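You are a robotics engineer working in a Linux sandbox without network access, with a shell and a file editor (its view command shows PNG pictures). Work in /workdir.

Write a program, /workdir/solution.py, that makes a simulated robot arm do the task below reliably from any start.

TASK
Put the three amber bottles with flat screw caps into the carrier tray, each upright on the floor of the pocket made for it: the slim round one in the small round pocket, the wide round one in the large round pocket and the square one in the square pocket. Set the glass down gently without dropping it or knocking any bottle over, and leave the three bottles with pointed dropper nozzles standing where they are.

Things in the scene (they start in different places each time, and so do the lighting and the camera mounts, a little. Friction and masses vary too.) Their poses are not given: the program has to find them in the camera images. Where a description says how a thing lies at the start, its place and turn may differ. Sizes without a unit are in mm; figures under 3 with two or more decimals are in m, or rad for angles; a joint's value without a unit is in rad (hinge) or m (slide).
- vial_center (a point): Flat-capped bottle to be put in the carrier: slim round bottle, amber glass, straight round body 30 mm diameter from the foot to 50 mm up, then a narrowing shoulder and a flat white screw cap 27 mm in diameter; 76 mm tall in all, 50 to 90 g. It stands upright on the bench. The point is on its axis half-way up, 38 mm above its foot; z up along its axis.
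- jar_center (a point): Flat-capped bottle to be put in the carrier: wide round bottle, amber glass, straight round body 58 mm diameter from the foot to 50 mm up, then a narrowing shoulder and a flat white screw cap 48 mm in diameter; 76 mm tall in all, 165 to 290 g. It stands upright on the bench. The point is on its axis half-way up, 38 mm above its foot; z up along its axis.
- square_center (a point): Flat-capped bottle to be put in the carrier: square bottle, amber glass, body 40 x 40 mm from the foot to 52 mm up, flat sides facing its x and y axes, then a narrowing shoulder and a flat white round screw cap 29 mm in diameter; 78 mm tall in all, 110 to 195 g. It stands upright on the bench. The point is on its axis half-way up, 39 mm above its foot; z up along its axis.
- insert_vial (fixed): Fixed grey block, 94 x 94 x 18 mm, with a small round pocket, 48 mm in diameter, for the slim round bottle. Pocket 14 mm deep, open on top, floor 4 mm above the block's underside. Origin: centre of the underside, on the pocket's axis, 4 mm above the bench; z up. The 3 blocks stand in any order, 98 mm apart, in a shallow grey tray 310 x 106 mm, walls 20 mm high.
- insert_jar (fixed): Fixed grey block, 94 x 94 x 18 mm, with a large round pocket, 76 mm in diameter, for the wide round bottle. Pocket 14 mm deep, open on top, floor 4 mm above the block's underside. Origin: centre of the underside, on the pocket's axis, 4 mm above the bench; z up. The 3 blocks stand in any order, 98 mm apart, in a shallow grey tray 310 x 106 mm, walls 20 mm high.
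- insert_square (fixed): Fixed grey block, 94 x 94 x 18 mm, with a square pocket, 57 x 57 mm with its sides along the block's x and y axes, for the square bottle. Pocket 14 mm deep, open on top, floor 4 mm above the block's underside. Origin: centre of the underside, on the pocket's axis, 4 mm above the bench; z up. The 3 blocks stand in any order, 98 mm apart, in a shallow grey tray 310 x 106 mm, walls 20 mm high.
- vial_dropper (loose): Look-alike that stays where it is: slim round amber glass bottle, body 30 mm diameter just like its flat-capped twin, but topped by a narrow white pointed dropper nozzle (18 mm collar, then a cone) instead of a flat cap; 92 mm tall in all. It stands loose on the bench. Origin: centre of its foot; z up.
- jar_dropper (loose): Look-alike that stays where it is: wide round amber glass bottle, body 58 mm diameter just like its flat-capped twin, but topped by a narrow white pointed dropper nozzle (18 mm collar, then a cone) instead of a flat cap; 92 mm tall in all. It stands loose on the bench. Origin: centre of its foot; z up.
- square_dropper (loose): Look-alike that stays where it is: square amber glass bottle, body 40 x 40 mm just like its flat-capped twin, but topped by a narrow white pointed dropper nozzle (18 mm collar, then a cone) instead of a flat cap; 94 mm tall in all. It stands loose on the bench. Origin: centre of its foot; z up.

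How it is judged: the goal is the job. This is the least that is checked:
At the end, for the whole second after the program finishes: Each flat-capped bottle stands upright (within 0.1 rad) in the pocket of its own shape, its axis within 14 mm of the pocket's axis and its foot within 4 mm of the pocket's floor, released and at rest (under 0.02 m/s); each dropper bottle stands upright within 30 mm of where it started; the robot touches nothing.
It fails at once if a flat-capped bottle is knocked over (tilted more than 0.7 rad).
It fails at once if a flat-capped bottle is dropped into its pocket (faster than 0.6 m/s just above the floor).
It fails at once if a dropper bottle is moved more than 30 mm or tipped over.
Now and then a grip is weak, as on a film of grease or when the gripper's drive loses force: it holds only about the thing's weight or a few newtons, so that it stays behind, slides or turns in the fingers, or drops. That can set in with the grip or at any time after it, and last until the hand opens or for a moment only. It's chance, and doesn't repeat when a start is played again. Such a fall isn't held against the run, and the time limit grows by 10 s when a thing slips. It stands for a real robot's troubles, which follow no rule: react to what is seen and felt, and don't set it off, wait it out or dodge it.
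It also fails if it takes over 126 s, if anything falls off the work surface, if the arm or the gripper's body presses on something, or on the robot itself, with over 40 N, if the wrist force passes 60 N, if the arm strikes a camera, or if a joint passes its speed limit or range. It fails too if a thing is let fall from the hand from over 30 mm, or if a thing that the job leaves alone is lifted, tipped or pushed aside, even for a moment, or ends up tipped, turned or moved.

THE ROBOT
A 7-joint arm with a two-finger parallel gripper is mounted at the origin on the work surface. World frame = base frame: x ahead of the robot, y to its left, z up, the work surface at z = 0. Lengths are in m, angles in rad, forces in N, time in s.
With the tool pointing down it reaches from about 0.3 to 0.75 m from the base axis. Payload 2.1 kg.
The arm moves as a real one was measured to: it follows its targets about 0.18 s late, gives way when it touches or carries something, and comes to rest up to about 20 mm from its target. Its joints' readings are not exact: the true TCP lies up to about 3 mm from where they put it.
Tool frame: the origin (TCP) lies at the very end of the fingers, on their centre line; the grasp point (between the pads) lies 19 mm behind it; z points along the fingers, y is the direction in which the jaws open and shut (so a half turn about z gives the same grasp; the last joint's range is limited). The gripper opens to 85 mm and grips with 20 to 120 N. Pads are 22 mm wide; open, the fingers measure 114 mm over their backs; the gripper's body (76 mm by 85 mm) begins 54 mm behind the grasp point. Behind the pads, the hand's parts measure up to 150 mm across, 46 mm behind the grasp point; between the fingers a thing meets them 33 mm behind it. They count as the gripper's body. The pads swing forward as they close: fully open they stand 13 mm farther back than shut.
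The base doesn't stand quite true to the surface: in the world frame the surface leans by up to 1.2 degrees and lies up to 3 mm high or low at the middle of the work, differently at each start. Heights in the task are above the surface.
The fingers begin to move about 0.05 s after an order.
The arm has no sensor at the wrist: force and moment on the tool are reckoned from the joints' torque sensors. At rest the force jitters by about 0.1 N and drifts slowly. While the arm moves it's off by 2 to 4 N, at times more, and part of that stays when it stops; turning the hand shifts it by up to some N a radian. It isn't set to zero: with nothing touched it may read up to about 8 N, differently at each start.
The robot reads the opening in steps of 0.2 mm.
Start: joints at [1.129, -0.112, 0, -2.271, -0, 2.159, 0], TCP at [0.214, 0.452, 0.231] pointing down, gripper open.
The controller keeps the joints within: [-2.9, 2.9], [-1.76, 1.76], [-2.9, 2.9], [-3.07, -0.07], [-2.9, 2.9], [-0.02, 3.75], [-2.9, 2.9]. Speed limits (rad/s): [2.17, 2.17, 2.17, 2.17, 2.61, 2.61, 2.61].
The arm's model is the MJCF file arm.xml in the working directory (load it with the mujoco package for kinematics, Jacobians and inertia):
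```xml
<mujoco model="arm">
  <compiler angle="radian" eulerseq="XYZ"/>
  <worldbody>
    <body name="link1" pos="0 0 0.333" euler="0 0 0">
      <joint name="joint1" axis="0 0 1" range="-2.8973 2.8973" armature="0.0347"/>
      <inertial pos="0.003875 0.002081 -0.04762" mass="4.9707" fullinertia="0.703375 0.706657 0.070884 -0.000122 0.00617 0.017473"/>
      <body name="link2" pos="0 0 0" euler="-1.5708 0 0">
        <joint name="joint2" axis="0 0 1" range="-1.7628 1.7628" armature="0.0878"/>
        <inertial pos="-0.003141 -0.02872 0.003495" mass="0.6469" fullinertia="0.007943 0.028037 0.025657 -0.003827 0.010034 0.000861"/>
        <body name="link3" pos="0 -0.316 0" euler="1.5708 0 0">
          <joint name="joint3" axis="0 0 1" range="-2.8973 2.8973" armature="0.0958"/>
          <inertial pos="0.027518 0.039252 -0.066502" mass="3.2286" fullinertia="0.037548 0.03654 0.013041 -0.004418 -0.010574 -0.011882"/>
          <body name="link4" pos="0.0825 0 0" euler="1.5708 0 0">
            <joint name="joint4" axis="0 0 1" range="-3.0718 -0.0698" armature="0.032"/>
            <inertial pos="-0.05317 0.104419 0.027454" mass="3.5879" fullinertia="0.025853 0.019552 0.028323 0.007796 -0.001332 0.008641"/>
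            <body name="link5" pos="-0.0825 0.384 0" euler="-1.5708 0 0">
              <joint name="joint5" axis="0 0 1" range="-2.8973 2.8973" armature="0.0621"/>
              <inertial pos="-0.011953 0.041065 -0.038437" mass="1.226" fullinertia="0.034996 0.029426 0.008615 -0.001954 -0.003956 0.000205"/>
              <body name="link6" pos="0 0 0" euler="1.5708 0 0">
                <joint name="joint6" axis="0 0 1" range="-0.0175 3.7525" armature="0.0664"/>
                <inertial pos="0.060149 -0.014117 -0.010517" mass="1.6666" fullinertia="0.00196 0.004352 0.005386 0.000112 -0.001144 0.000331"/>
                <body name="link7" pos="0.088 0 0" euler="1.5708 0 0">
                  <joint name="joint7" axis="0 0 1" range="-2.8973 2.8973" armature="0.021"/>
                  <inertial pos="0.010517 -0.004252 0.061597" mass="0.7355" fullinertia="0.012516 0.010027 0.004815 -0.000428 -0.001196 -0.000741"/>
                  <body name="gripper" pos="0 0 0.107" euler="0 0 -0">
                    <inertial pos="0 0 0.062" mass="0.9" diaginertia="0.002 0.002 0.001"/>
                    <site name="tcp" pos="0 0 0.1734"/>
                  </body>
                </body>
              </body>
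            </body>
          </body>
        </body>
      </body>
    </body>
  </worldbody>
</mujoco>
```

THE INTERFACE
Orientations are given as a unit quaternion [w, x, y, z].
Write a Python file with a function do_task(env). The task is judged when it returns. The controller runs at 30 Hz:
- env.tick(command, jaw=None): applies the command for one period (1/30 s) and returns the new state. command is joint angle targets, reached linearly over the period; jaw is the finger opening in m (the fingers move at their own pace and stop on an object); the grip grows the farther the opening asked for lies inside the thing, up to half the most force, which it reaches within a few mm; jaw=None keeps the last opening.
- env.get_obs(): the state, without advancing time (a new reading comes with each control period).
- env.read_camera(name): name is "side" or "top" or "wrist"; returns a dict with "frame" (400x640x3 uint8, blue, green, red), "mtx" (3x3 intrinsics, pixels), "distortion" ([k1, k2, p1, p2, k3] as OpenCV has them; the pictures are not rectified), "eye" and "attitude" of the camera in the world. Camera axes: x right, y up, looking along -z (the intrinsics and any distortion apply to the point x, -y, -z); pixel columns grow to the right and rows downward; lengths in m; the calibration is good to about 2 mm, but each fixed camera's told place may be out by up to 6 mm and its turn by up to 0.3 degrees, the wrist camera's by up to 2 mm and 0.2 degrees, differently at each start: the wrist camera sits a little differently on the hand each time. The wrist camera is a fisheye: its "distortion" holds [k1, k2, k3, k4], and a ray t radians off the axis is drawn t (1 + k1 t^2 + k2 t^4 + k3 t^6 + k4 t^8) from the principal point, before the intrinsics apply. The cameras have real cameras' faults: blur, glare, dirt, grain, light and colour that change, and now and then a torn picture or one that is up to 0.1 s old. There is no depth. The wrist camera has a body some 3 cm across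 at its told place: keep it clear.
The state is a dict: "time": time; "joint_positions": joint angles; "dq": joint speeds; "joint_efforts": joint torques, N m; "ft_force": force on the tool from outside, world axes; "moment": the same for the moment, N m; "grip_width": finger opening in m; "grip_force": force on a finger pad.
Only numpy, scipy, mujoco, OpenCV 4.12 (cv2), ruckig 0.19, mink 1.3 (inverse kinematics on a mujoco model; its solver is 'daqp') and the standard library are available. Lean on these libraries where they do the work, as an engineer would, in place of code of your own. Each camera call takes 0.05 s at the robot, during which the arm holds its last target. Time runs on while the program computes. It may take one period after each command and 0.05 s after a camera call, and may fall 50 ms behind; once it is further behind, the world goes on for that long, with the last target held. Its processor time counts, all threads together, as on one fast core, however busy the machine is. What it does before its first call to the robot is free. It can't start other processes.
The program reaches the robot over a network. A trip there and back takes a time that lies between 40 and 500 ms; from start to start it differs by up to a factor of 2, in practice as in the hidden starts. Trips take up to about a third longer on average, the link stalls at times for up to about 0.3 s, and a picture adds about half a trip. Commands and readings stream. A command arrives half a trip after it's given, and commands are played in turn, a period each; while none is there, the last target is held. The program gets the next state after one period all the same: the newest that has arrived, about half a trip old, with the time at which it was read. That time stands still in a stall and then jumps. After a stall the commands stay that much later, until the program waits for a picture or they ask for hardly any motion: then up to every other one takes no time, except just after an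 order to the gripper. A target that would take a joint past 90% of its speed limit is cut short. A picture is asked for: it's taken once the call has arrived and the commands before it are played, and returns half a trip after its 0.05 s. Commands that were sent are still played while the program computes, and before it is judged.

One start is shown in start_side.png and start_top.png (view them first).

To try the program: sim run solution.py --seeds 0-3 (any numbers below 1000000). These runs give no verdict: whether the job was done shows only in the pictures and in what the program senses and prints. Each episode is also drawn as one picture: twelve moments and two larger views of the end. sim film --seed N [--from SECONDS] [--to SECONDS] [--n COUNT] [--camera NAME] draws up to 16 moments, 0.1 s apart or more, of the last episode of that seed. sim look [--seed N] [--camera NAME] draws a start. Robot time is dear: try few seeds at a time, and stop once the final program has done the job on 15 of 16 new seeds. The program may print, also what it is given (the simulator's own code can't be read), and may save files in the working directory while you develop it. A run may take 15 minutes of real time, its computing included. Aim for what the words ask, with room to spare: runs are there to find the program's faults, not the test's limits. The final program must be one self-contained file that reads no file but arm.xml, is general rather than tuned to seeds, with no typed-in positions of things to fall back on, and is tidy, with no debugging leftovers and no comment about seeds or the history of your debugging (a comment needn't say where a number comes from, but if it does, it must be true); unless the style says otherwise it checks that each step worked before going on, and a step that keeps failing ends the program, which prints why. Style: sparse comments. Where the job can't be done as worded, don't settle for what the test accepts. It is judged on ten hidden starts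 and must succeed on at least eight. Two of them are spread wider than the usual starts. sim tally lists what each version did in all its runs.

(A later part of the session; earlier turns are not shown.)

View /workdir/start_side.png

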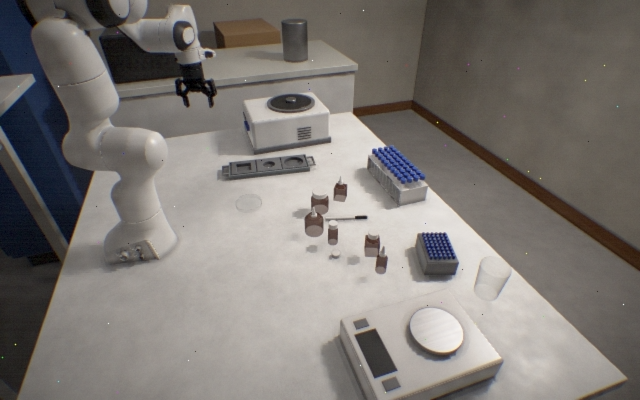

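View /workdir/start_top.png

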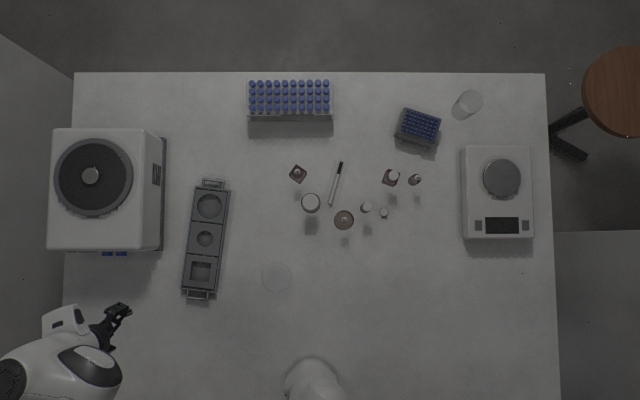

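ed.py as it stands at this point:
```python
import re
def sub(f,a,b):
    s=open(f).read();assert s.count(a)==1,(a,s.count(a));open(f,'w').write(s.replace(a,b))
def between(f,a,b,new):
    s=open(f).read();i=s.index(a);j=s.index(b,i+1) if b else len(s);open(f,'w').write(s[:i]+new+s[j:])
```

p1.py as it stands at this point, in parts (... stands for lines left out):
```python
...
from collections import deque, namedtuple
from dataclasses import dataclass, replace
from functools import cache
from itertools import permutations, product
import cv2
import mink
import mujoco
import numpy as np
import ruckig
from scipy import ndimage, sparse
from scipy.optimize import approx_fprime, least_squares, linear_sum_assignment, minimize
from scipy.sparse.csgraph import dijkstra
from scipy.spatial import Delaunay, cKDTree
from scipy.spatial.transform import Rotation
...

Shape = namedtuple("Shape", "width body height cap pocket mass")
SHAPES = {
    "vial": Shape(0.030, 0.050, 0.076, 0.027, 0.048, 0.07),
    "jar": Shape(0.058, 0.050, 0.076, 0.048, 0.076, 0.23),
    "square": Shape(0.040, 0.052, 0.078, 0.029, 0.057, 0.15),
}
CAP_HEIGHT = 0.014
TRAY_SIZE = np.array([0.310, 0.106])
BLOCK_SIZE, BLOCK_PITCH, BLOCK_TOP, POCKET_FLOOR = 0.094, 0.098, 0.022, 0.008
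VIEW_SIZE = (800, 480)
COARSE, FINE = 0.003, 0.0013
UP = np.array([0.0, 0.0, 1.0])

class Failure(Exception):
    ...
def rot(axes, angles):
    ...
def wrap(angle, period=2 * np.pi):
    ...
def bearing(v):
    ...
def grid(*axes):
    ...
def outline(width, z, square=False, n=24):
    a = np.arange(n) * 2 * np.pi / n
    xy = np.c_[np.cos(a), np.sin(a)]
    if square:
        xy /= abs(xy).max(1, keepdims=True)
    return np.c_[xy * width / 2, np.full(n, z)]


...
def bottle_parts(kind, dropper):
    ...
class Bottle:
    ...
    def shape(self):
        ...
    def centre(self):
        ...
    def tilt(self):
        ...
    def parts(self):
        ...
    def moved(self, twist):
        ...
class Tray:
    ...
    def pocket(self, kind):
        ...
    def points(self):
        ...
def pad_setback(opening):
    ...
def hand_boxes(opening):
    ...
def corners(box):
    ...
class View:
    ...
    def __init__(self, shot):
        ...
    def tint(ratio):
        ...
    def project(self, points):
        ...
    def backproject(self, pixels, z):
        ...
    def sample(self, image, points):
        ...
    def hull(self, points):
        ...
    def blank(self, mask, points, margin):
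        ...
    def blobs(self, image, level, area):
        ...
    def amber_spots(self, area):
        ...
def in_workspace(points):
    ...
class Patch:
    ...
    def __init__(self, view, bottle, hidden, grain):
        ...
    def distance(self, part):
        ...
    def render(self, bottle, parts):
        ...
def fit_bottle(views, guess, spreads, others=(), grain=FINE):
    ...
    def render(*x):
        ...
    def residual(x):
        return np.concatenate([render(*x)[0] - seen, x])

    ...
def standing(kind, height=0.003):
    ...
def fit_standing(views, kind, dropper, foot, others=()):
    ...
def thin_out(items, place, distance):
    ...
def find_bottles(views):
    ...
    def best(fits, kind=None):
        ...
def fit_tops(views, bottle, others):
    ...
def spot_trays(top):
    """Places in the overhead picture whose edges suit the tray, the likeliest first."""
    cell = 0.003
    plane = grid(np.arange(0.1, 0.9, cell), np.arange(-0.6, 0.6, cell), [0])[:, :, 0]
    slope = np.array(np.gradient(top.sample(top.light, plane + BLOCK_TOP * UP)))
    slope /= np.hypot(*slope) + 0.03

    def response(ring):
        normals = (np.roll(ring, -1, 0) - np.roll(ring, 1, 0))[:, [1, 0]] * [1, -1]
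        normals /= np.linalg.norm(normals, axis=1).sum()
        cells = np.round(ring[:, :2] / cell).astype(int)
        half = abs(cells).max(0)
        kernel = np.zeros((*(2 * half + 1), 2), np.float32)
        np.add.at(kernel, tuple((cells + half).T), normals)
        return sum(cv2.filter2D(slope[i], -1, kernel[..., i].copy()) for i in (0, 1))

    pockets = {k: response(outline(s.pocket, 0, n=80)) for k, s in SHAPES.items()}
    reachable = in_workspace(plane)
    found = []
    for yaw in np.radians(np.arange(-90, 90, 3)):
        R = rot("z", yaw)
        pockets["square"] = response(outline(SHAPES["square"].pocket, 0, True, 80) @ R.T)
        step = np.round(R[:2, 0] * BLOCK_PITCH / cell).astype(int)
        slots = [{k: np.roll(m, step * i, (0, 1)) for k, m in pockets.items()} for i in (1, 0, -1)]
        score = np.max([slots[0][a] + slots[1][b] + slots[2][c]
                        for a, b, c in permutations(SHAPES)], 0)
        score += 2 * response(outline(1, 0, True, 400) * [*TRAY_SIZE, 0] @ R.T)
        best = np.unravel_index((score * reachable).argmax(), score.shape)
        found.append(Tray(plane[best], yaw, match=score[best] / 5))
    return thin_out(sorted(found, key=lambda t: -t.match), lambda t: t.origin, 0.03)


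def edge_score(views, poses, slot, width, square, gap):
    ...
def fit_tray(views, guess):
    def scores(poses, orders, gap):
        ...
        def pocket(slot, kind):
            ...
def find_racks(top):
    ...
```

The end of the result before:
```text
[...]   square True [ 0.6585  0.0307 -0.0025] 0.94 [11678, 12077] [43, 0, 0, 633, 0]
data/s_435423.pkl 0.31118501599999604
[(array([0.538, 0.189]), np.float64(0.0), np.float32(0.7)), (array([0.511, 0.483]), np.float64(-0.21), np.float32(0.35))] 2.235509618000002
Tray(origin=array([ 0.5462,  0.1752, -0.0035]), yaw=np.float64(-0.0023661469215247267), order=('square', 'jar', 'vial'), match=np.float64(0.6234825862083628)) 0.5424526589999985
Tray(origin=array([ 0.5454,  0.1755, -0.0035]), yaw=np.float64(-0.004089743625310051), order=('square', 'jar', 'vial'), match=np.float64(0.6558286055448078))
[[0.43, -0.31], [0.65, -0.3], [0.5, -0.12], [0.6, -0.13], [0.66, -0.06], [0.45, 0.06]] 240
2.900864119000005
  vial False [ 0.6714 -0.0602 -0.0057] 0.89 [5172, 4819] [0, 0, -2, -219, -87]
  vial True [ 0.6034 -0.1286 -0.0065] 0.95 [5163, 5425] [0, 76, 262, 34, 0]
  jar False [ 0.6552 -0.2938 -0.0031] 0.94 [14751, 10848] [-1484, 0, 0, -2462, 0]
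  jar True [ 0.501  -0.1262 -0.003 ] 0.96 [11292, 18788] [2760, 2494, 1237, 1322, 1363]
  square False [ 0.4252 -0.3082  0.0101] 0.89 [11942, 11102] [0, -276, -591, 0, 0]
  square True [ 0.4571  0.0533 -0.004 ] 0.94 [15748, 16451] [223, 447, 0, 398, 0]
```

```bash
cd /workdir; cat > t2.py <<'E'
import p1
from p1 import *
import pickle,glob,time
M=mujoco.MjModel.from_xml_path('arm.xml');D=mujoco.MjData(M)
def fk(q):
    D.qpos[:]=q;mujoco.mj_kinematics(M,D);return D.site_xpos[0].copy(),D.site_xmat[0].reshape(3,3).copy()
S=[]
for f in sorted(glob.glob('data/s_*')):
  P,L=pickle.load(open(f,'rb'));V=[View(p) for p in P]
  for v,p in zip(V[4:],P[4:]):
    x,R=fk(p['q'])
    for b in hand_boxes(.085)[:4]:v.blank(v.valid,corners(b)@R.T+x,8)
  S.append((V,find_bottles(V[6:10])))
for ch in [.012,.014,.016,.018,.02]:
  p1.CAP_HEIGHT=ch;bottle_parts.cache_clear();r={}
  for V,B in S:
    for b in B:
      for v in V[8:]:
        c=fit_bottle([v],b,standing(b.kind),[o for o in B if o is not b])
        if c.explained>5e-4:r.setdefault((b.kind,b.dropper),[]).append((c.match,1000*(c.foot[2]-b.foot[2])))
  print(ch,{k:np.median(v,0).round(3).tolist() for k,v in r.items()})
E
OMP_NUM_THREADS=1 python t2.py
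```

```text
0.012 {('vial', False): [0.956, -2.061], ('vial', True): [0.961, -4.11], ('jar', False): [0.946, -2.127], ('jar', True): [0.984, -2.228], ('square', False): [0.972, -6.334], ('square', True): [0.967, -3.72]}
0.014 {('vial', False): [0.973, -1.463], ('vial', True): [0.969, -2.842], ('jar', False): [0.954, -1.425], ('jar', True): [0.988, -1.577], ('square', False): [0.975, -5.016], ('square', True): [0.969, -3.72]}
0.016 {('vial', False): [0.978, -2.17], ('vial', True): [0.975, -2.045], ('jar', False): [0.959, -0.622], ('jar', True): [0.986, -1.369], ('square', False): [0.974, -3.455], ('square', True): [0.968, -3.72]}
0.018 {('vial', False): [0.966, 0.317], ('vial', True): [0.964, -1.219], ('jar', False): [0.961, 0.073], ('jar', True): [0.984, -1.324], ('square', False): [0.962, -2.497], ('square', True): [0.964, -3.72]}
0.02 {('vial', False): [0.947, 1.019], ('vial', True): [0.949, -1.182], ('jar', False): [0.95, 0.635], ('jar', True): [0.977, -1.224], ('square', False): [0.952, -2.592], ('square', True): [0.951, -3.72]}
```

```bash
cd /workdir; python - <<'E'
from ed import *
f='p1.py'
sub(f,'CAP_HEIGHT = 0.014','CAP_HEIGHT = 0.016')
sub(f,'xy /= abs(xy).max(1, keepdims=True)','xy /= abs(xy).max(1, keepdims=True).clip(0.73)')
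sub(f,'[render(*x)[0] - seen, x]','[(render(*x)[0] - seen) * grain / 0.005, x]')
sub(f,'np.arange(-90, 90, 3)','np.arange(-90, 90, 4)')
sub(f,'''        score += 2 * response(outline(1, 0, True, 400) * [*TRAY_SIZE, 0] @ R.T)
''','''        score *= response(outline(1, 0, True, 400) * [*TRAY_SIZE, 0] @ R.T).clip(0) ** 0.5
''')
sub(f,'score[best] / 5','score[best]')
E
cat > p2.py <<'E'


# Motion

DT = 1 / 30
JOINT_STIFFNESS = np.diag([30, 33, 20, 27, 26, 25, 19])
TOOL_STIFFNESS = np.diag([230] * 3 + [18] * 3)
JOINT_DAMPING = np.diag([3.1, 6.3, 3.8, 6.6, 2.2, 2.7, 2.7])
TOOL_DAMPING = np.diag([22] * 3 + [2.7] * 3)
FRICTION = np.array([0.55, 0.86, 0.32, 0.77, 0.8, 0.65, 0.62])
TORQUE_BIAS = np.array([-0.19, -1.07, -0.19, 0.92, -0.07, 0.02, 0.01])
OPEN = 0.085


def hand_rotation(pose):
    """A hand pose is x, y, z, yaw, pitch; at zero pitch the fingers point down."""
    return rot("xyz", [np.pi, pose[4], pose[3]])


class Arm:
    def __init__(self, env):
        self.env = env
        self.model = mujoco.MjModel.from_xml_path("arm.xml")
        self.model.opt.gravity[:] = 0
        self.data = mujoco.MjData(self.model)
        self.state = env.get_obs()
        q = np.array(self.state["joint_positions"])
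        self.ik = mink.Configuration(self.model, q)
        self.tool_task = mink.FrameTask("tcp", "site", 1.0, 0.5, lm_damping=0.1)
        self.elbow_task = mink.PostureTask(self.model, [0, 0, 0.01, 0, 0, 0, 0])
        self.elbow_task.set_target(q)
        self.limits = [mink.ConfigurationLimit(self.model, min_distance_from_limits=0.08),
                       mink.VelocityLimit(self.model, {f"joint{i}": 1.5 for i in range(1, 8)})]
        tcp, R = self.tool()
        self.pose = np.array([*tcp, bearing(R[:, 0]), 0.0])
        self.history = deque([q] * 30, 30)
        self.heading = np.zeros(7)
        self.trim = np.zeros(7)
        self.lag = 5
        self.jaw = OPEN
        self.payload = 0.0

    def tool(self):
        self.data.qpos[:] = self.state["joint_positions"]
        mujoco.mj_kinematics(self.model, self.data)
        return self.data.site_xpos[0].copy(), self.data.site_xmat[0].reshape(3, 3).copy()

    def step(self, pose, correct=True):
        """Aim past the pose by what the arm's springs will lose, and trim the rest."""
        self.pose = np.array(pose)
        self.tool_task.set_target(mink.SE3.from_rotation_and_translation(
            mink.SO3.from_matrix(hand_rotation(pose)), self.pose[:3]))
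        speed = mink.solve_ik(self.ik, [self.tool_task, self.elbow_task], DT, "daqp", 1e-6,
                              limits=self.limits)
        self.ik.integrate_inplace(speed, DT)
        past, data = self.history, self.data
        past.append(self.ik.q.copy())
        data.qpos[:], data.qvel[:] = past[-1], speed
        data.qacc[:] = (past[-1] - past[-2] - past[-3] + past[-4]) / (2 * DT ** 2)
        mujoco.mj_inverse(self.model, data)
        J = np.zeros((6, 7))
        mujoco.mj_jacSite(self.model, data, J[:3], J[3:], 0)

        self.heading += speed * DT / 0.002
        pace = abs(past[-1] - past[-12]).max()
        self.trim *= 1 - min(0.2 * pace, 0.05)
        if correct:
            error = past[-self.lag] - self.state["joint_positions"]
            error /= 1 + (pace / 0.05) ** 2
            self.trim = np.clip(self.trim + 0.07 * error, -0.04, 0.04)
            self.heading += 10 * error
        self.heading = self.heading.clip(-1, 1)
        torque = (data.qfrc_inverse + (JOINT_DAMPING + J.T @ TOOL_DAMPING @ J) @ speed
                  + FRICTION * self.heading + TORQUE_BIAS + J[2] * 9.81 * self.payload)
        lead = np.linalg.solve(JOINT_STIFFNESS + J.T @ TOOL_STIFFNESS @ J, torque)
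        self.state = self.env.tick(past[-1] + lead + self.trim, self.jaw)

    def follow(self, poses, speed, accel, abort=None):
        """Run along the poses; brake and return False as soon as abort() holds."""
        poses = np.vstack([self.pose, poses])
        arc = np.r_[0, np.linalg.norm(np.diff(poses, axis=0) * [1, 1, 1, 0.2, 0.25], axis=1).cumsum()]
        generator, inp, out = ruckig.Ruckig(1, DT), ruckig.InputParameter(1), ruckig.OutputParameter(1)
        inp.target_position = [arc[-1]]
        inp.max_velocity, inp.max_acceleration, inp.max_jerk = [speed], [accel], [5 * accel]
        completed, result = True, ruckig.Result.Working
        while result == ruckig.Result.Working:
            if completed and abort and abort():
                completed = False
                inp.control_interface = ruckig.ControlInterface.Velocity
                inp.max_acceleration, inp.max_jerk = [1.2], [15.0]
            result = generator.update(inp, out)
            out.pass_to_input(inp)
            self.step([np.interp(out.new_position[0], arc, column) for column in poses.T])
        return completed

    def wait(self, seconds, correct=True):
        for _ in range(round(seconds / DT)):
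            self.step(self.pose, correct)

    def error(self):
        return self.tool()[0] - self.pose[:3]

    def settle(self, tolerance, timeout=1.5):
        self.wait(self.lag * DT)
        for _ in range(round(timeout / DT)):
            if np.linalg.norm(self.error()) < tolerance and abs(self.state["dq"]).max() < 0.025:
                break
            self.step(self.pose)

    def move_jaw(self, opening, speed):
        for self.jaw in np.linspace(self.jaw, opening, 2 + int(abs(opening - self.jaw) / speed / DT)):
            self.step(self.pose, False)

    def fixed_view(self, name):
        """The median of three pictures; the time they take also gives the link's delay."""
        shots, times = [], []
        for _ in range(3):
            shots.append(self.env.read_camera(name))
            times.append(self.env.get_obs()["time"])
        self.lag = int(np.clip(round((np.diff(times).min() - 0.05) / 1.5 / DT) + 4, 4, 20))
        frame = np.median([s["frame"] for s in shots], 0).astype(np.uint8)
        return View({**shots[0], "frame": frame})

    def wrist_view(self):
        view = View(self.env.read_camera("wrist"))
        self.state = self.env.get_obs()
        tcp, R = self.tool()
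        for box in hand_boxes(self.state["grip_width"])[:4]:
            view.blank(view.valid, corners(box) @ R.T + tcp, 8)
        return view
E
cat > p3.py <<'E'


# The job

SURVEY_HEIGHT, SAFE_HEIGHT = 0.22, 0.125
CARRY_LOW, CARRY_HIGH = 0.034, 0.115


def surface_points(bottle):
    return np.vstack([np.linspace(*np.split(p, 2), 4).reshape(-1, 3) for p in bottle.parts()])


def clearance(pose, opening, points):
    boxes = hand_boxes(opening)
    local = ((points - pose[:3]) @ hand_rotation(pose))[:, None]
    gaps = np.maximum(boxes[:, 0] - local, local - boxes[:, 1])
    return (np.linalg.norm(gaps.clip(0), axis=2) + gaps.max(2).clip(None, 0)).min()


def at_height(pose, z):
    return np.array([pose[0], pose[1], z, *pose[3:]])


class Job:
    def __init__(self, env):
        self.arm = Arm(env)

    def go(self, pose, tolerance=0.01):
        self.arm.follow([pose], 0.3, 0.7)
        self.arm.settle(tolerance)

    def look_from(self, x, y, yaw=0.0):
        reach = np.hypot(x, y)
        xy = np.array([x, y]) * np.clip(reach, 0.36, 0.68) / reach
        self.go([*xy, SURVEY_HEIGHT, yaw, 0])
        return self.arm.wrist_view()

    def survey(self):
        top, side = self.arm.fixed_view("top"), self.arm.fixed_view("side")
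        self.racks = find_racks(top)
        for guess in spot_trays(top)[:3]:
            R = rot("z", guess.yaw)
            views = [self.look_from(*(guess.origin + R @ shift)[:2], guess.yaw)
                     for shift in ([0.0, 0.03, 0], [0.05, -0.08, 0])]
            self.tray = fit_tray(views, guess)
            print(guess,self.tray)
            if self.tray.match > 0.35:
                break
        else:
            raise Failure("the tray was not found")
        spots = side.amber_spots(30)
        lo, hi = spots.min(0), spots.max(0)
        near, far, left, right = lo[0] + 0.05, hi[0] - 0.02, hi[1] - 0.08, lo[1] + 0.08
        views = [self.look_from(*xy) for xy in ((far, left), (far, right), (near, right), (near, left))]
        self.bottles = find_bottles(views)
        for b in self.bottles:print(b.kind,b.dropper,b.foot.round(4),round(b.match,2))
        feet = np.array([b.foot for b in self.bottles] + 3 * [self.tray.origin])
        middle = feet.mean(0)
        self.bench = np.linalg.lstsq(np.vstack([np.c_[feet[:, :2], np.ones(len(feet))], 0.2 * np.eye(3)[:2]]),
                                     np.r_[feet[:, 2], 0, 0])[0]
        print(self.bench,self.arm.lag,self.arm.state['time'])

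    def ground(self, point):
        return self.bench @ [point[0], point[1], 1]

    def others(self, bottle):
        return [b for b in self.bottles if b.dropper or b.kind != bottle.kind]

    def obstacles(self, bottle):
        return np.vstack([self.racks] + [surface_points(b) for b in self.others(bottle)])

    def route(self, bottle, start, goal):
        """A path for the bottle's axis that keeps wide of everything, and its narrowest gap."""
        cells = grid(np.arange(0.2, 0.8, 0.01), np.arange(-0.6, 0.6, 0.01))
        shape, cells = cells.shape[:2], cells.reshape(-1, 2)
        points = self.obstacles(bottle)
        radius = bottle.shape.width * (0.7 if bottle.kind == "square" else 0.5)
        def gap(xy):
            return np.minimum(cKDTree(points[:, :2]).query(xy)[0] - radius,
                              cKDTree(points[points[:, 2] > 0.058, :2]).query(xy)[0] - bottle.shape.width / 2 - 0.016)
        known = np.array([b.foot[:2] for b in self.bottles] + [self.tray.pocket(k)[:2] for k in SHAPES] + [start, goal])
        region = Delaunay(np.vstack([known + d for d in product((-0.11, 0.04), (-0.03, 0.03))]))
        cost = 1 + (0.035 / gap(cells).clip(0.004)) ** 3
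        cost += 2000 * ((region.find_simplex(cells) < 0) | (abs(np.hypot(*cells.T) - 0.525) > 0.205))
        i, j = cKDTree(cells).query_pairs(0.023, output_type="ndarray").T
        graph = sparse.csr_matrix(((cost[i] + cost[j]) * np.linalg.norm(cells[i] - cells[j], axis=1), (i, j)), (len(cells),) * 2)
        node, last = cKDTree(cells).query([start, goal])[1]
        previous = dijkstra(graph, False, last, True)[1]
        path = [start]
        while node != last and (node := previous[node]) != last:
            path.append(cells[node])
        path = np.array(path + [goal])
        arc = np.r_[0, np.linalg.norm(np.diff(path, axis=0), axis=1).cumsum()]
        s = np.linspace(0, arc[-1], 2 + int(arc[-1] / 0.001))
        path = np.pad(np.transpose([np.interp(s, arc, c) for c in path.T]), ((80, 80), (0, 0)), "reflect", reflect_type="odd")
        path = ndimage.gaussian_filter1d(path, 18, axis=0)[80:-80]
        return path, gap(path).min()

    def transfer(self, bottle):
        arm, shape = self.arm, bottle.shape
        opening = min(shape.width + 0.03, OPEN)
        points = self.obstacles(bottle)
        grip = shape.height - 0.043
        az = bearing(bottle.foot)
        yaws = az + (wrap(bearing(bottle.R[:, 0]) - az + np.arange(4) * np.pi / 2) if bottle.kind == "square" else np.arange(-1.6, 1.6, 0.1))
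        poses = [np.array([*bottle.foot[:2], self.ground(bottle.foot) + grip, y, 0]) for y in yaws if abs(y - az) < 2]
        pose = max(poses, key=lambda p: min(clearance(p, opening, points), 0.025) - 0.003 * abs(p[3] - self.tray.yaw))
        arm.jaw = OPEN
        self.go(at_height(pose, SAFE_HEIGHT), 0.003)
        flat, drop = fit_tops([arm.wrist_view()], replace(bottle, foot=np.r_[bottle.foot[:2], self.ground(bottle.foot)]), self.others(bottle))
        print(bottle.kind,'clear',clearance(pose, opening, points),'look',(flat.foot-bottle.foot).round(4),flat.foot[2]-self.ground(flat.foot),flat.match,drop.match)
        bottle = flat
        pose[:2] = bottle.foot[:2]
        if bottle.kind == "square":
            pose[3] += wrap(bearing(bottle.R[:, 0]) - pose[3], np.pi / 2)
        arm.jaw = opening
        arm.follow([at_height(pose, 0.1), pose], 0.1, 0.3)
        arm.settle(0.0015)
        print(' at grasp',arm.error().round(4),arm.state['time'])
        arm.move_jaw(shape.width - 0.008, 0.05)
        arm.jaw = 0
        arm.wait(0.4, False)
        tcp,R=arm.tool()
        def inhand(b):
            t,R=arm.tool()
            sp=np.zeros((4,6));sp[:3,:3]=R.T*[[.003],[.003],[.01]];sp[3,3:]=R[:,1]*.2
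            c=fit_bottle([arm.wrist_view()],b,sp,self.others(b));print(' inhand',((c.foot-t)@R).round(4),(c.R[:,2]@R).round(3),round(c.match,2),arm.state['grip_width'],arm.state['grip_force'])
        inhand(bottle)
        goal = self.tray.pocket(bottle.kind)
        path, gap = self.route(bottle, pose[:2], goal[:2])
        height = CARRY_LOW if gap > 0.015 else CARRY_HIGH
        yaw = self.tray.yaw
        print(' route',gap,len(path),clearance(np.r_[goal+UP*grip,yaw,0],opening,points))
        arm.payload = shape.mass
        arm.follow([at_height(pose, pose[2] + height)], 0.1, 0.3)
        poses = np.c_[path, [self.ground(p) + grip + height for p in path], np.linspace(pose[3], yaw, len(path)), np.zeros(len(path))]
        arm.follow(poses, 0.15, 0.3)
        end = poses[-1]
        arm.follow([at_height(end, self.ground(goal)+grip+CARRY_LOW)], .1,.3)
        arm.settle(0.002)
        t2,R2=arm.tool()
        inhand(replace(bottle,foot=t2+R2@R.T@(bottle.foot-tcp),R=R2@R.T@bottle.R))
        arm.follow([at_height(end, goal[2] + grip - 0.02)], 0.02, 0.2, lambda: arm.error()[2] > 0.005 + 0.02 * arm.lag * DT)
        arm.wait(.3,False)
        print(' down',arm.error().round(4),arm.tool()[0][2]-goal[2]-(tcp[2]-self.ground(tcp)),arm.state['time'])
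        arm.trim*=0
        arm.payload = 0
        arm.follow([at_height(end,arm.tool()[0][2]-.003)],.05,.3)
        arm.jaw=shape.width-.006
        arm.move_jaw(opening, 0.05)
        arm.wait(.2)
        arm.follow([at_height(end, SAFE_HEIGHT)], 0.12, 0.3)
        arm.jaw=OPEN
        arm.settle(.01)
        b=fit_bottle([arm.wrist_view()],replace(bottle,foot=goal,R=rot('z',yaw)),standing(bottle.kind),self.others(bottle))
        print(' placed',(b.foot-goal).round(4),b.match,arm.state['time'])
        self.bottles=self.others(bottle)+[b]

    def run(self):
        self.survey()
        for b in sorted((b for b in self.bottles if not b.dropper), key=lambda b: np.linalg.norm(b.foot - self.tray.origin)):
            self.transfer(b)


def do_task(env):
    try:
        Job(env).run()
    except Failure as why:
        print("Stopped:", why)
E
cat > rec.py <<'E'

_do=do_task
def do_task(env):
    import pickle
    log=[];pics=[]
    st=Arm.step;rc=env.read_camera
    def step(s,pose,*a,**k):
        st(s,pose,*a,**k);log.append((s.pose.copy(),s.tool(),s.state,s.jaw,s.trim.copy(),s.heading.copy()))
    Arm.step=step
    class E:
        tick=staticmethod(env.tick);get_obs=staticmethod(env.get_obs)
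        def read_camera(s,n):
            c=rc(n);c['name']=n;c['o']=env.get_obs();pics.append(c);return c
    try:_do(E())
    finally:
        Arm.step=st
        f='data/r_%d.pkl'%(abs(pics[0]['eye'][0])*1e6);pickle.dump((pics,log),open(f,'wb'));print(f)
E
cat p1.py p2.py p3.py rec.py > dev.py; OMP_NUM_THREADS=1 python t.py | grep -A1 ^data; time sim run dev.py --seeds 0-1
```

```text
data/s_415594.pkl 0.307779245
[(array([0.433, 0.252]), np.float64(-0.24), np.float32(0.94)), (array([0.82 , 0.024]), np.float64(1.36), np.float32(0.6))] 1.2629765059999998
--
data/s_422449.pkl 0.19814629199999967
[(array([0.418, 0.288]), np.float64(-0.17), np.float32(1.16)), (array([0.514, 0.465]), np.float64(-0.03), np.float32(0.55))] 1.0918652140000003
--
data/s_425705.pkl 0.20041705999999948
[(array([0.514, 0.27 ]), np.float64(0.1), np.float32(1.12)), (array([0.619, 0.456]), np.float64(-0.1), np.float32(0.53))] 1.14556872
--
data/s_430694.pkl 0.16810588299999907
[(array([0.535, 0.318]), np.float64(0.1), np.float32(1.72)), (array([0.532, 0.288]), np.float64(-0.24), np.float32(0.5))] 1.0795840649999988
--
data/s_433225.pkl 0.16773858700000233
[(array([0.526, 0.306]), np.float64(0.1), np.float32(0.85)), (array([0.523, 0.471]), np.float64(-0.1), np.float32(0.55))] 1.125999733999997
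--
data/s_435423.pkl 0.17432037600000072
[(array([0.538, 0.189]), np.float64(0.03), np.float32(1.61)), (array([0.841, 0.003]), np.float64(-1.29), np.float32(0.61))] 1.1025876990000008
seed 0: ran (57.29 s, 2.63 s of it while the program computed)
  peaks (forces smoothed over 0.04 s; joint_speed as a share of its limit): {'wrist_N': 9.48, 'joint_speed': 0.43}
  printed:
    Tray(origin=array([0.526, 0.306, 0.   ]), yaw=np.float64(0.10471975511965978), order=(), match=np.float32(0.8558993)) Tray(origin=array([0.52283149, 0.29750232, 0.00360546]), yaw=np.float64(0.09627974495211143), order=('jar', 'vial', 'square'), match=np.float64(0.7113537509138012))
    vial False [ 0.5896 -0.2735  0.0015] 0.92
    vial True [ 6.512e-01 -1.447e-01 -3.000e-04] 0.94
    jar True [ 0.7198 -0.387   0.0085] 0.89
    square False [ 0.5827 -0.0856 -0.001 ] 0.89
    square True [ 0.6589  0.0313 -0.0027] 0.95
    [-0.00056495 -0.00104035  0.00245275] 8 15.3583
    square clear 0.05342584123546848 look [-0.0032  0.001   0.002 ] -0.00123377638405442 0.9632351 0.7199707
     at grasp [-0.0009 -0.0003 -0.    ] 20.1
     inhand [0.0004 0.0003 0.0377] [ 0.003 -0.002 -1.   ] 0.98 0.038456000000000004 60.5430006980896
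     route 0.0485672726196361 421 0.16924786840410633
     inhand [-0.0008 -0.0009  0.0348] [-0.004 -0.002 -1.   ] 0.98 0.038456000000000004 60.33440709114075
     down [ 0.004 -0.     0.011] 0.0028755345013102424 30.8417
     placed [ 0.0045 -0.0008  0.0006] 0.9607772 34.3083
    vial clear 0.07410429255263767 look [0.0017 0.0014 0.0006] -0.00027596892349031473 0.96070343 0.7298572
     at grasp [ 0.0001 -0.0014 -0.0003] 41.2667
     inhand [0.0004 0.0007 0.0329] [-0.017 -0.004 -1.   ] 0.98 0.027379 59.159940427634865
     route 0.05135968233060946 596 0.05688923286930716
     inhand [-0.0008 -0.0032  0.0338] [-0.023 -0.004 -1.   ] 0.97 0.027170000000000003 60.99181294441223
     down [0.0034 0.0015 0.0111] 0.007439142310445845 52.475
     placed [ 0.005   0.0003 -0.0001] 0.95818335 55.8167
    data/r_433225.pkl
seed 1: ran (73.0 s, 2.57 s of it while the program computed)
  peaks (forces smoothed over 0.04 s; joint_speed as a share of its limit): {'wrist_N': 8.02, 'joint_speed': 0.55}
  printed:
    Tray(origin=array([0.538, 0.189, 0.   ]), yaw=np.float64(0.03490658503988659), order=(), match=np.float32(1.6036717)) Tray(origin=array([ 0.54614654,  0.17635088, -0.00402143]), yaw=np.float64(-0.007630405879424387), order=('square', 'jar', 'vial'), match=np.float64(0.7456507010086652))
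    vial False [ 0.6715 -0.0603 -0.0035] 0.94
    vial True [ 0.6024 -0.1282 -0.003 ] 0.94
    jar False [ 0.6549 -0.2923 -0.0015] 0.95
    jar True [ 0.5018 -0.1246 -0.0021] 0.94
    square False [ 0.4252 -0.3129  0.0023] 0.95
    square True [ 0.457   0.0531 -0.0044] 0.98
    [-5.52934742e-03 -7.98441885e-03  4.31091764e-05] 7 14.7
    vial clear 0.040317677091520204 look [-0.0014  0.0035  0.    ] -0.00028830452135136103 0.9531541 0.7044238
     at grasp [-0.0005  0.0012 -0.0001] 20.4417
     inhand [0.0007 0.0021 0.0342] [-0.003  0.002 -1.   ] 0.97 0.027588 59.19649802148342
     route 0.058273273700179776 242 0.09040742003507021
     inhand [0.0004 0.0008 0.0343] [-0.006  0.002 -1.   ] 0.98 0.027588 59.106127973645926
     down [0.002  0.0001 0.0106] 0.0007471101761911472 27.7583
     placed [ 0.0031 -0.0031 -0.0005] 0.950547 31.1
    jar clear 0.04920736231021336 look [ 0.0023  0.0025 -0.0008] -0.001097268455274731 0.9587523 0.4011958
     at grasp [-0.0008  0.0012  0.    ] 37.2667
     inhand [-0.0004  0.0022  0.0356] [ 0.     0.003 -1.   ] 0.98 0.055176 63.86773977661505
     route 0.03341403113697751 534 0.05825508338474169
     inhand [-0.0007 -0.0006  0.0338] [-0.008  0.003 -1.   ] 0.98 0.055176 63.78379153436981
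     down [0.0033 0.0003 0.0104] 0.003776900458858194 47.95
     placed [ 0.003  -0.0031  0.0002] 0.96443176 51.1833
    square clear 0.11555686359439704 look [ 0.0027  0.0006 -0.0033] -0.0011437949404749582 0.9533788 0.7231629
     at grasp [ 0.     -0.0016 -0.0001] 57.3833
     inhand [0.0015 0.0024 0.035 ] [-0.    -0.003 -1.   ] 0.98 0.038665000000000005 62.091861963272095
     route 0.04113143810722676 567 0.05035964802853465
     inhand [0.0027 0.0022 0.0312] [-0.014 -0.003 -1.   ] 0.98 0.038665000000000005 61.94120764732361
     down [0.0016 0.0009 0.0105] 0.003289859549745408 68.2667
     placed [ 0.0037 -0.0028  0.0004] 0.96226984 71.5583
    data/r_435423.pkl
seed 0 drawn, picture: /workdir/pics/film_11_0.png
seed 1 drawn, picture: /workdir/pics/film_11_1.png
2 run

real	1m24.900s
user	0m0.023s
sys	0m0.011s
```

View /workdir/pics/film_11_1.png

```bash
cd /workdir; cat > plot.py <<'E'
import pickle,sys,cv2,numpy as np
P,L=pickle.load(open(f'data/r_{sys.argv[1]}.pkl','rb'))
t=np.array([l[2]['time'] for l in L]);a,b=(float(sys.argv[2]),float(sys.argv[3])) if len(sys.argv)>2 else (0,t[-1]+1)
ref=np.array([l[0][:3] for l in L]);act=np.array([l[1][0] for l in L])
errs=[np.abs(act-np.roll(ref,k,0))[20:].mean() for k in range(15)];k=np.argmin(errs);print('lag',k)
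pan=[('err mm',(act-np.roll(ref,k,0))*1000,-12,12),('z',np.c_[act[:,2],ref[:,2]]*1000,0,240),('xy',act[:,:2],-.4,.8),('F',np.array([l[2]['ft_force'] for l in L]),-15,15),('grip',np.array([[l[2]['grip_width']*1000,l[2]['grip_force']] for l in L]),0,90),('tilt',np.array([l[1][1][:2,2] for l in L]),-.03,.03)]
im=np.full((200*len(pan),1800,3),255,np.uint8)
for i,(n,Y,lo,hi) in enumerate(pan):
  for j in range(6):y=i*200+j*200//6;cv2.line(im,(0,y),(1800,y),(210,)*3 if j else (0,0,0))
  cv2.putText(im,f'{n} {lo}..{hi}',(5,i*200+15),0,.5,0)
  for c,col in zip(Y.T,[(0,0,255),(0,160,0),(255,0,0)]):cv2.polylines(im,[np.c_[(t-a)/(b-a)*1800,i*200+200*(hi-c.clip(lo,hi))/(hi-lo)].astype(np.int32)],False,col)
for s in range(int(a),int(b),max(1,int((b-a)/20))):cv2.putText(im,f'|{s}',(int((s-a)/(b-a)*1800),395),0,.45,0)
cv2.imwrite('m0.png',im)
W=[cv2.putText(cv2.resize(p['frame'],(480,300)),'%.1f'%p['o']['time'],(5,20),0,.6,(0,255,255)) for p in P if p['name']=='wrist' and a<=p['o']['time']<=b]
W+=[W[0]*0]*(-len(W)%4);cv2.imwrite('m1.png',np.vstack([np.hstack(W[i:i+4]) for i in range(0,len(W),4)]))
E
python plot.py 433225
```

View /workdir/m0.png

View /workdir/m1.png

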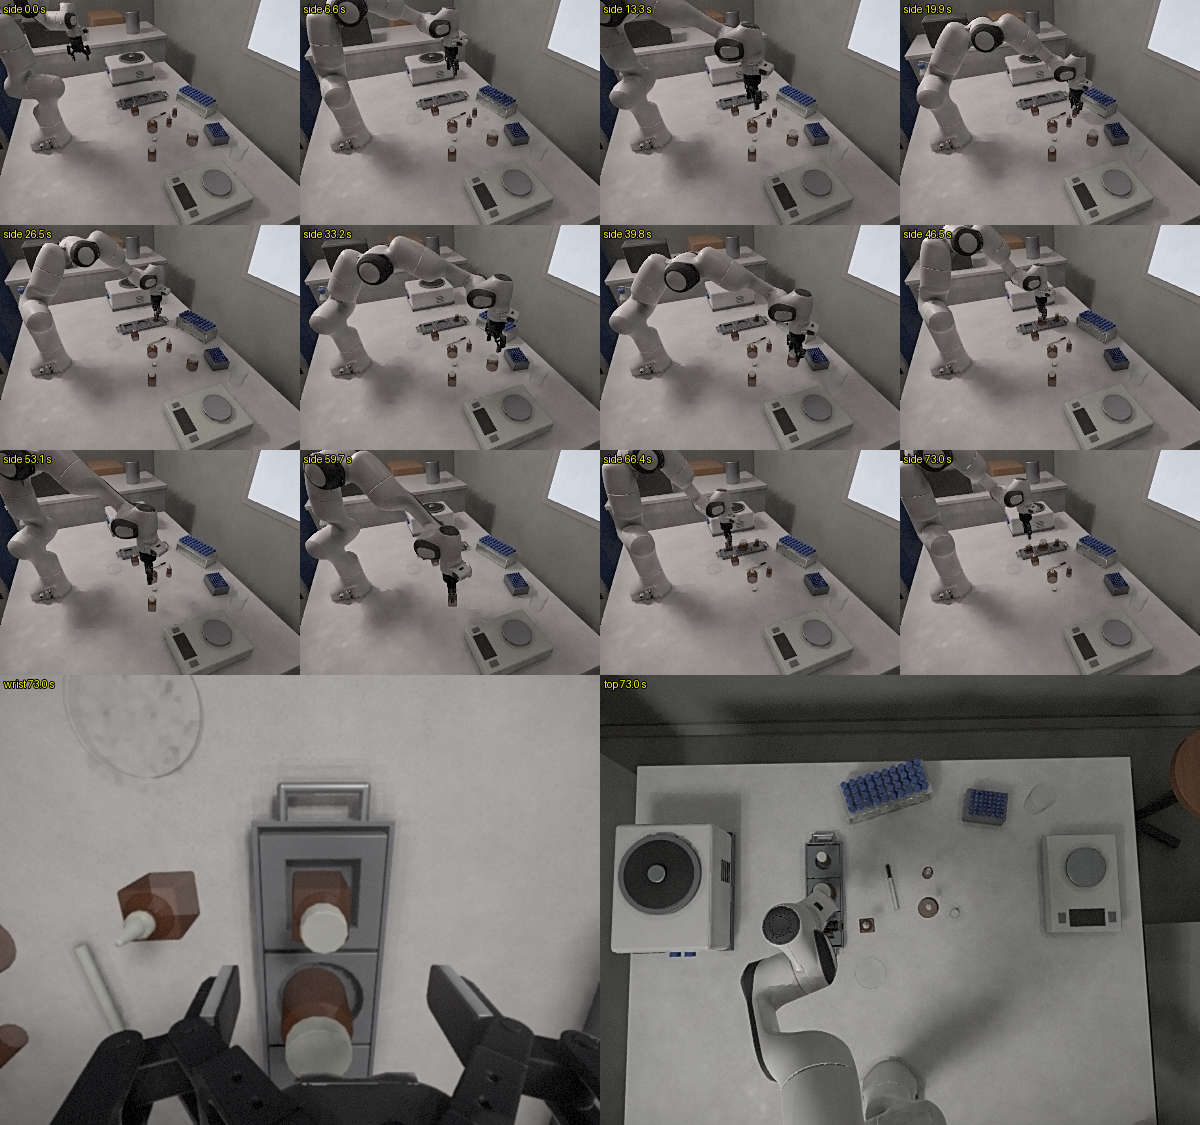

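```text
lag 6
```

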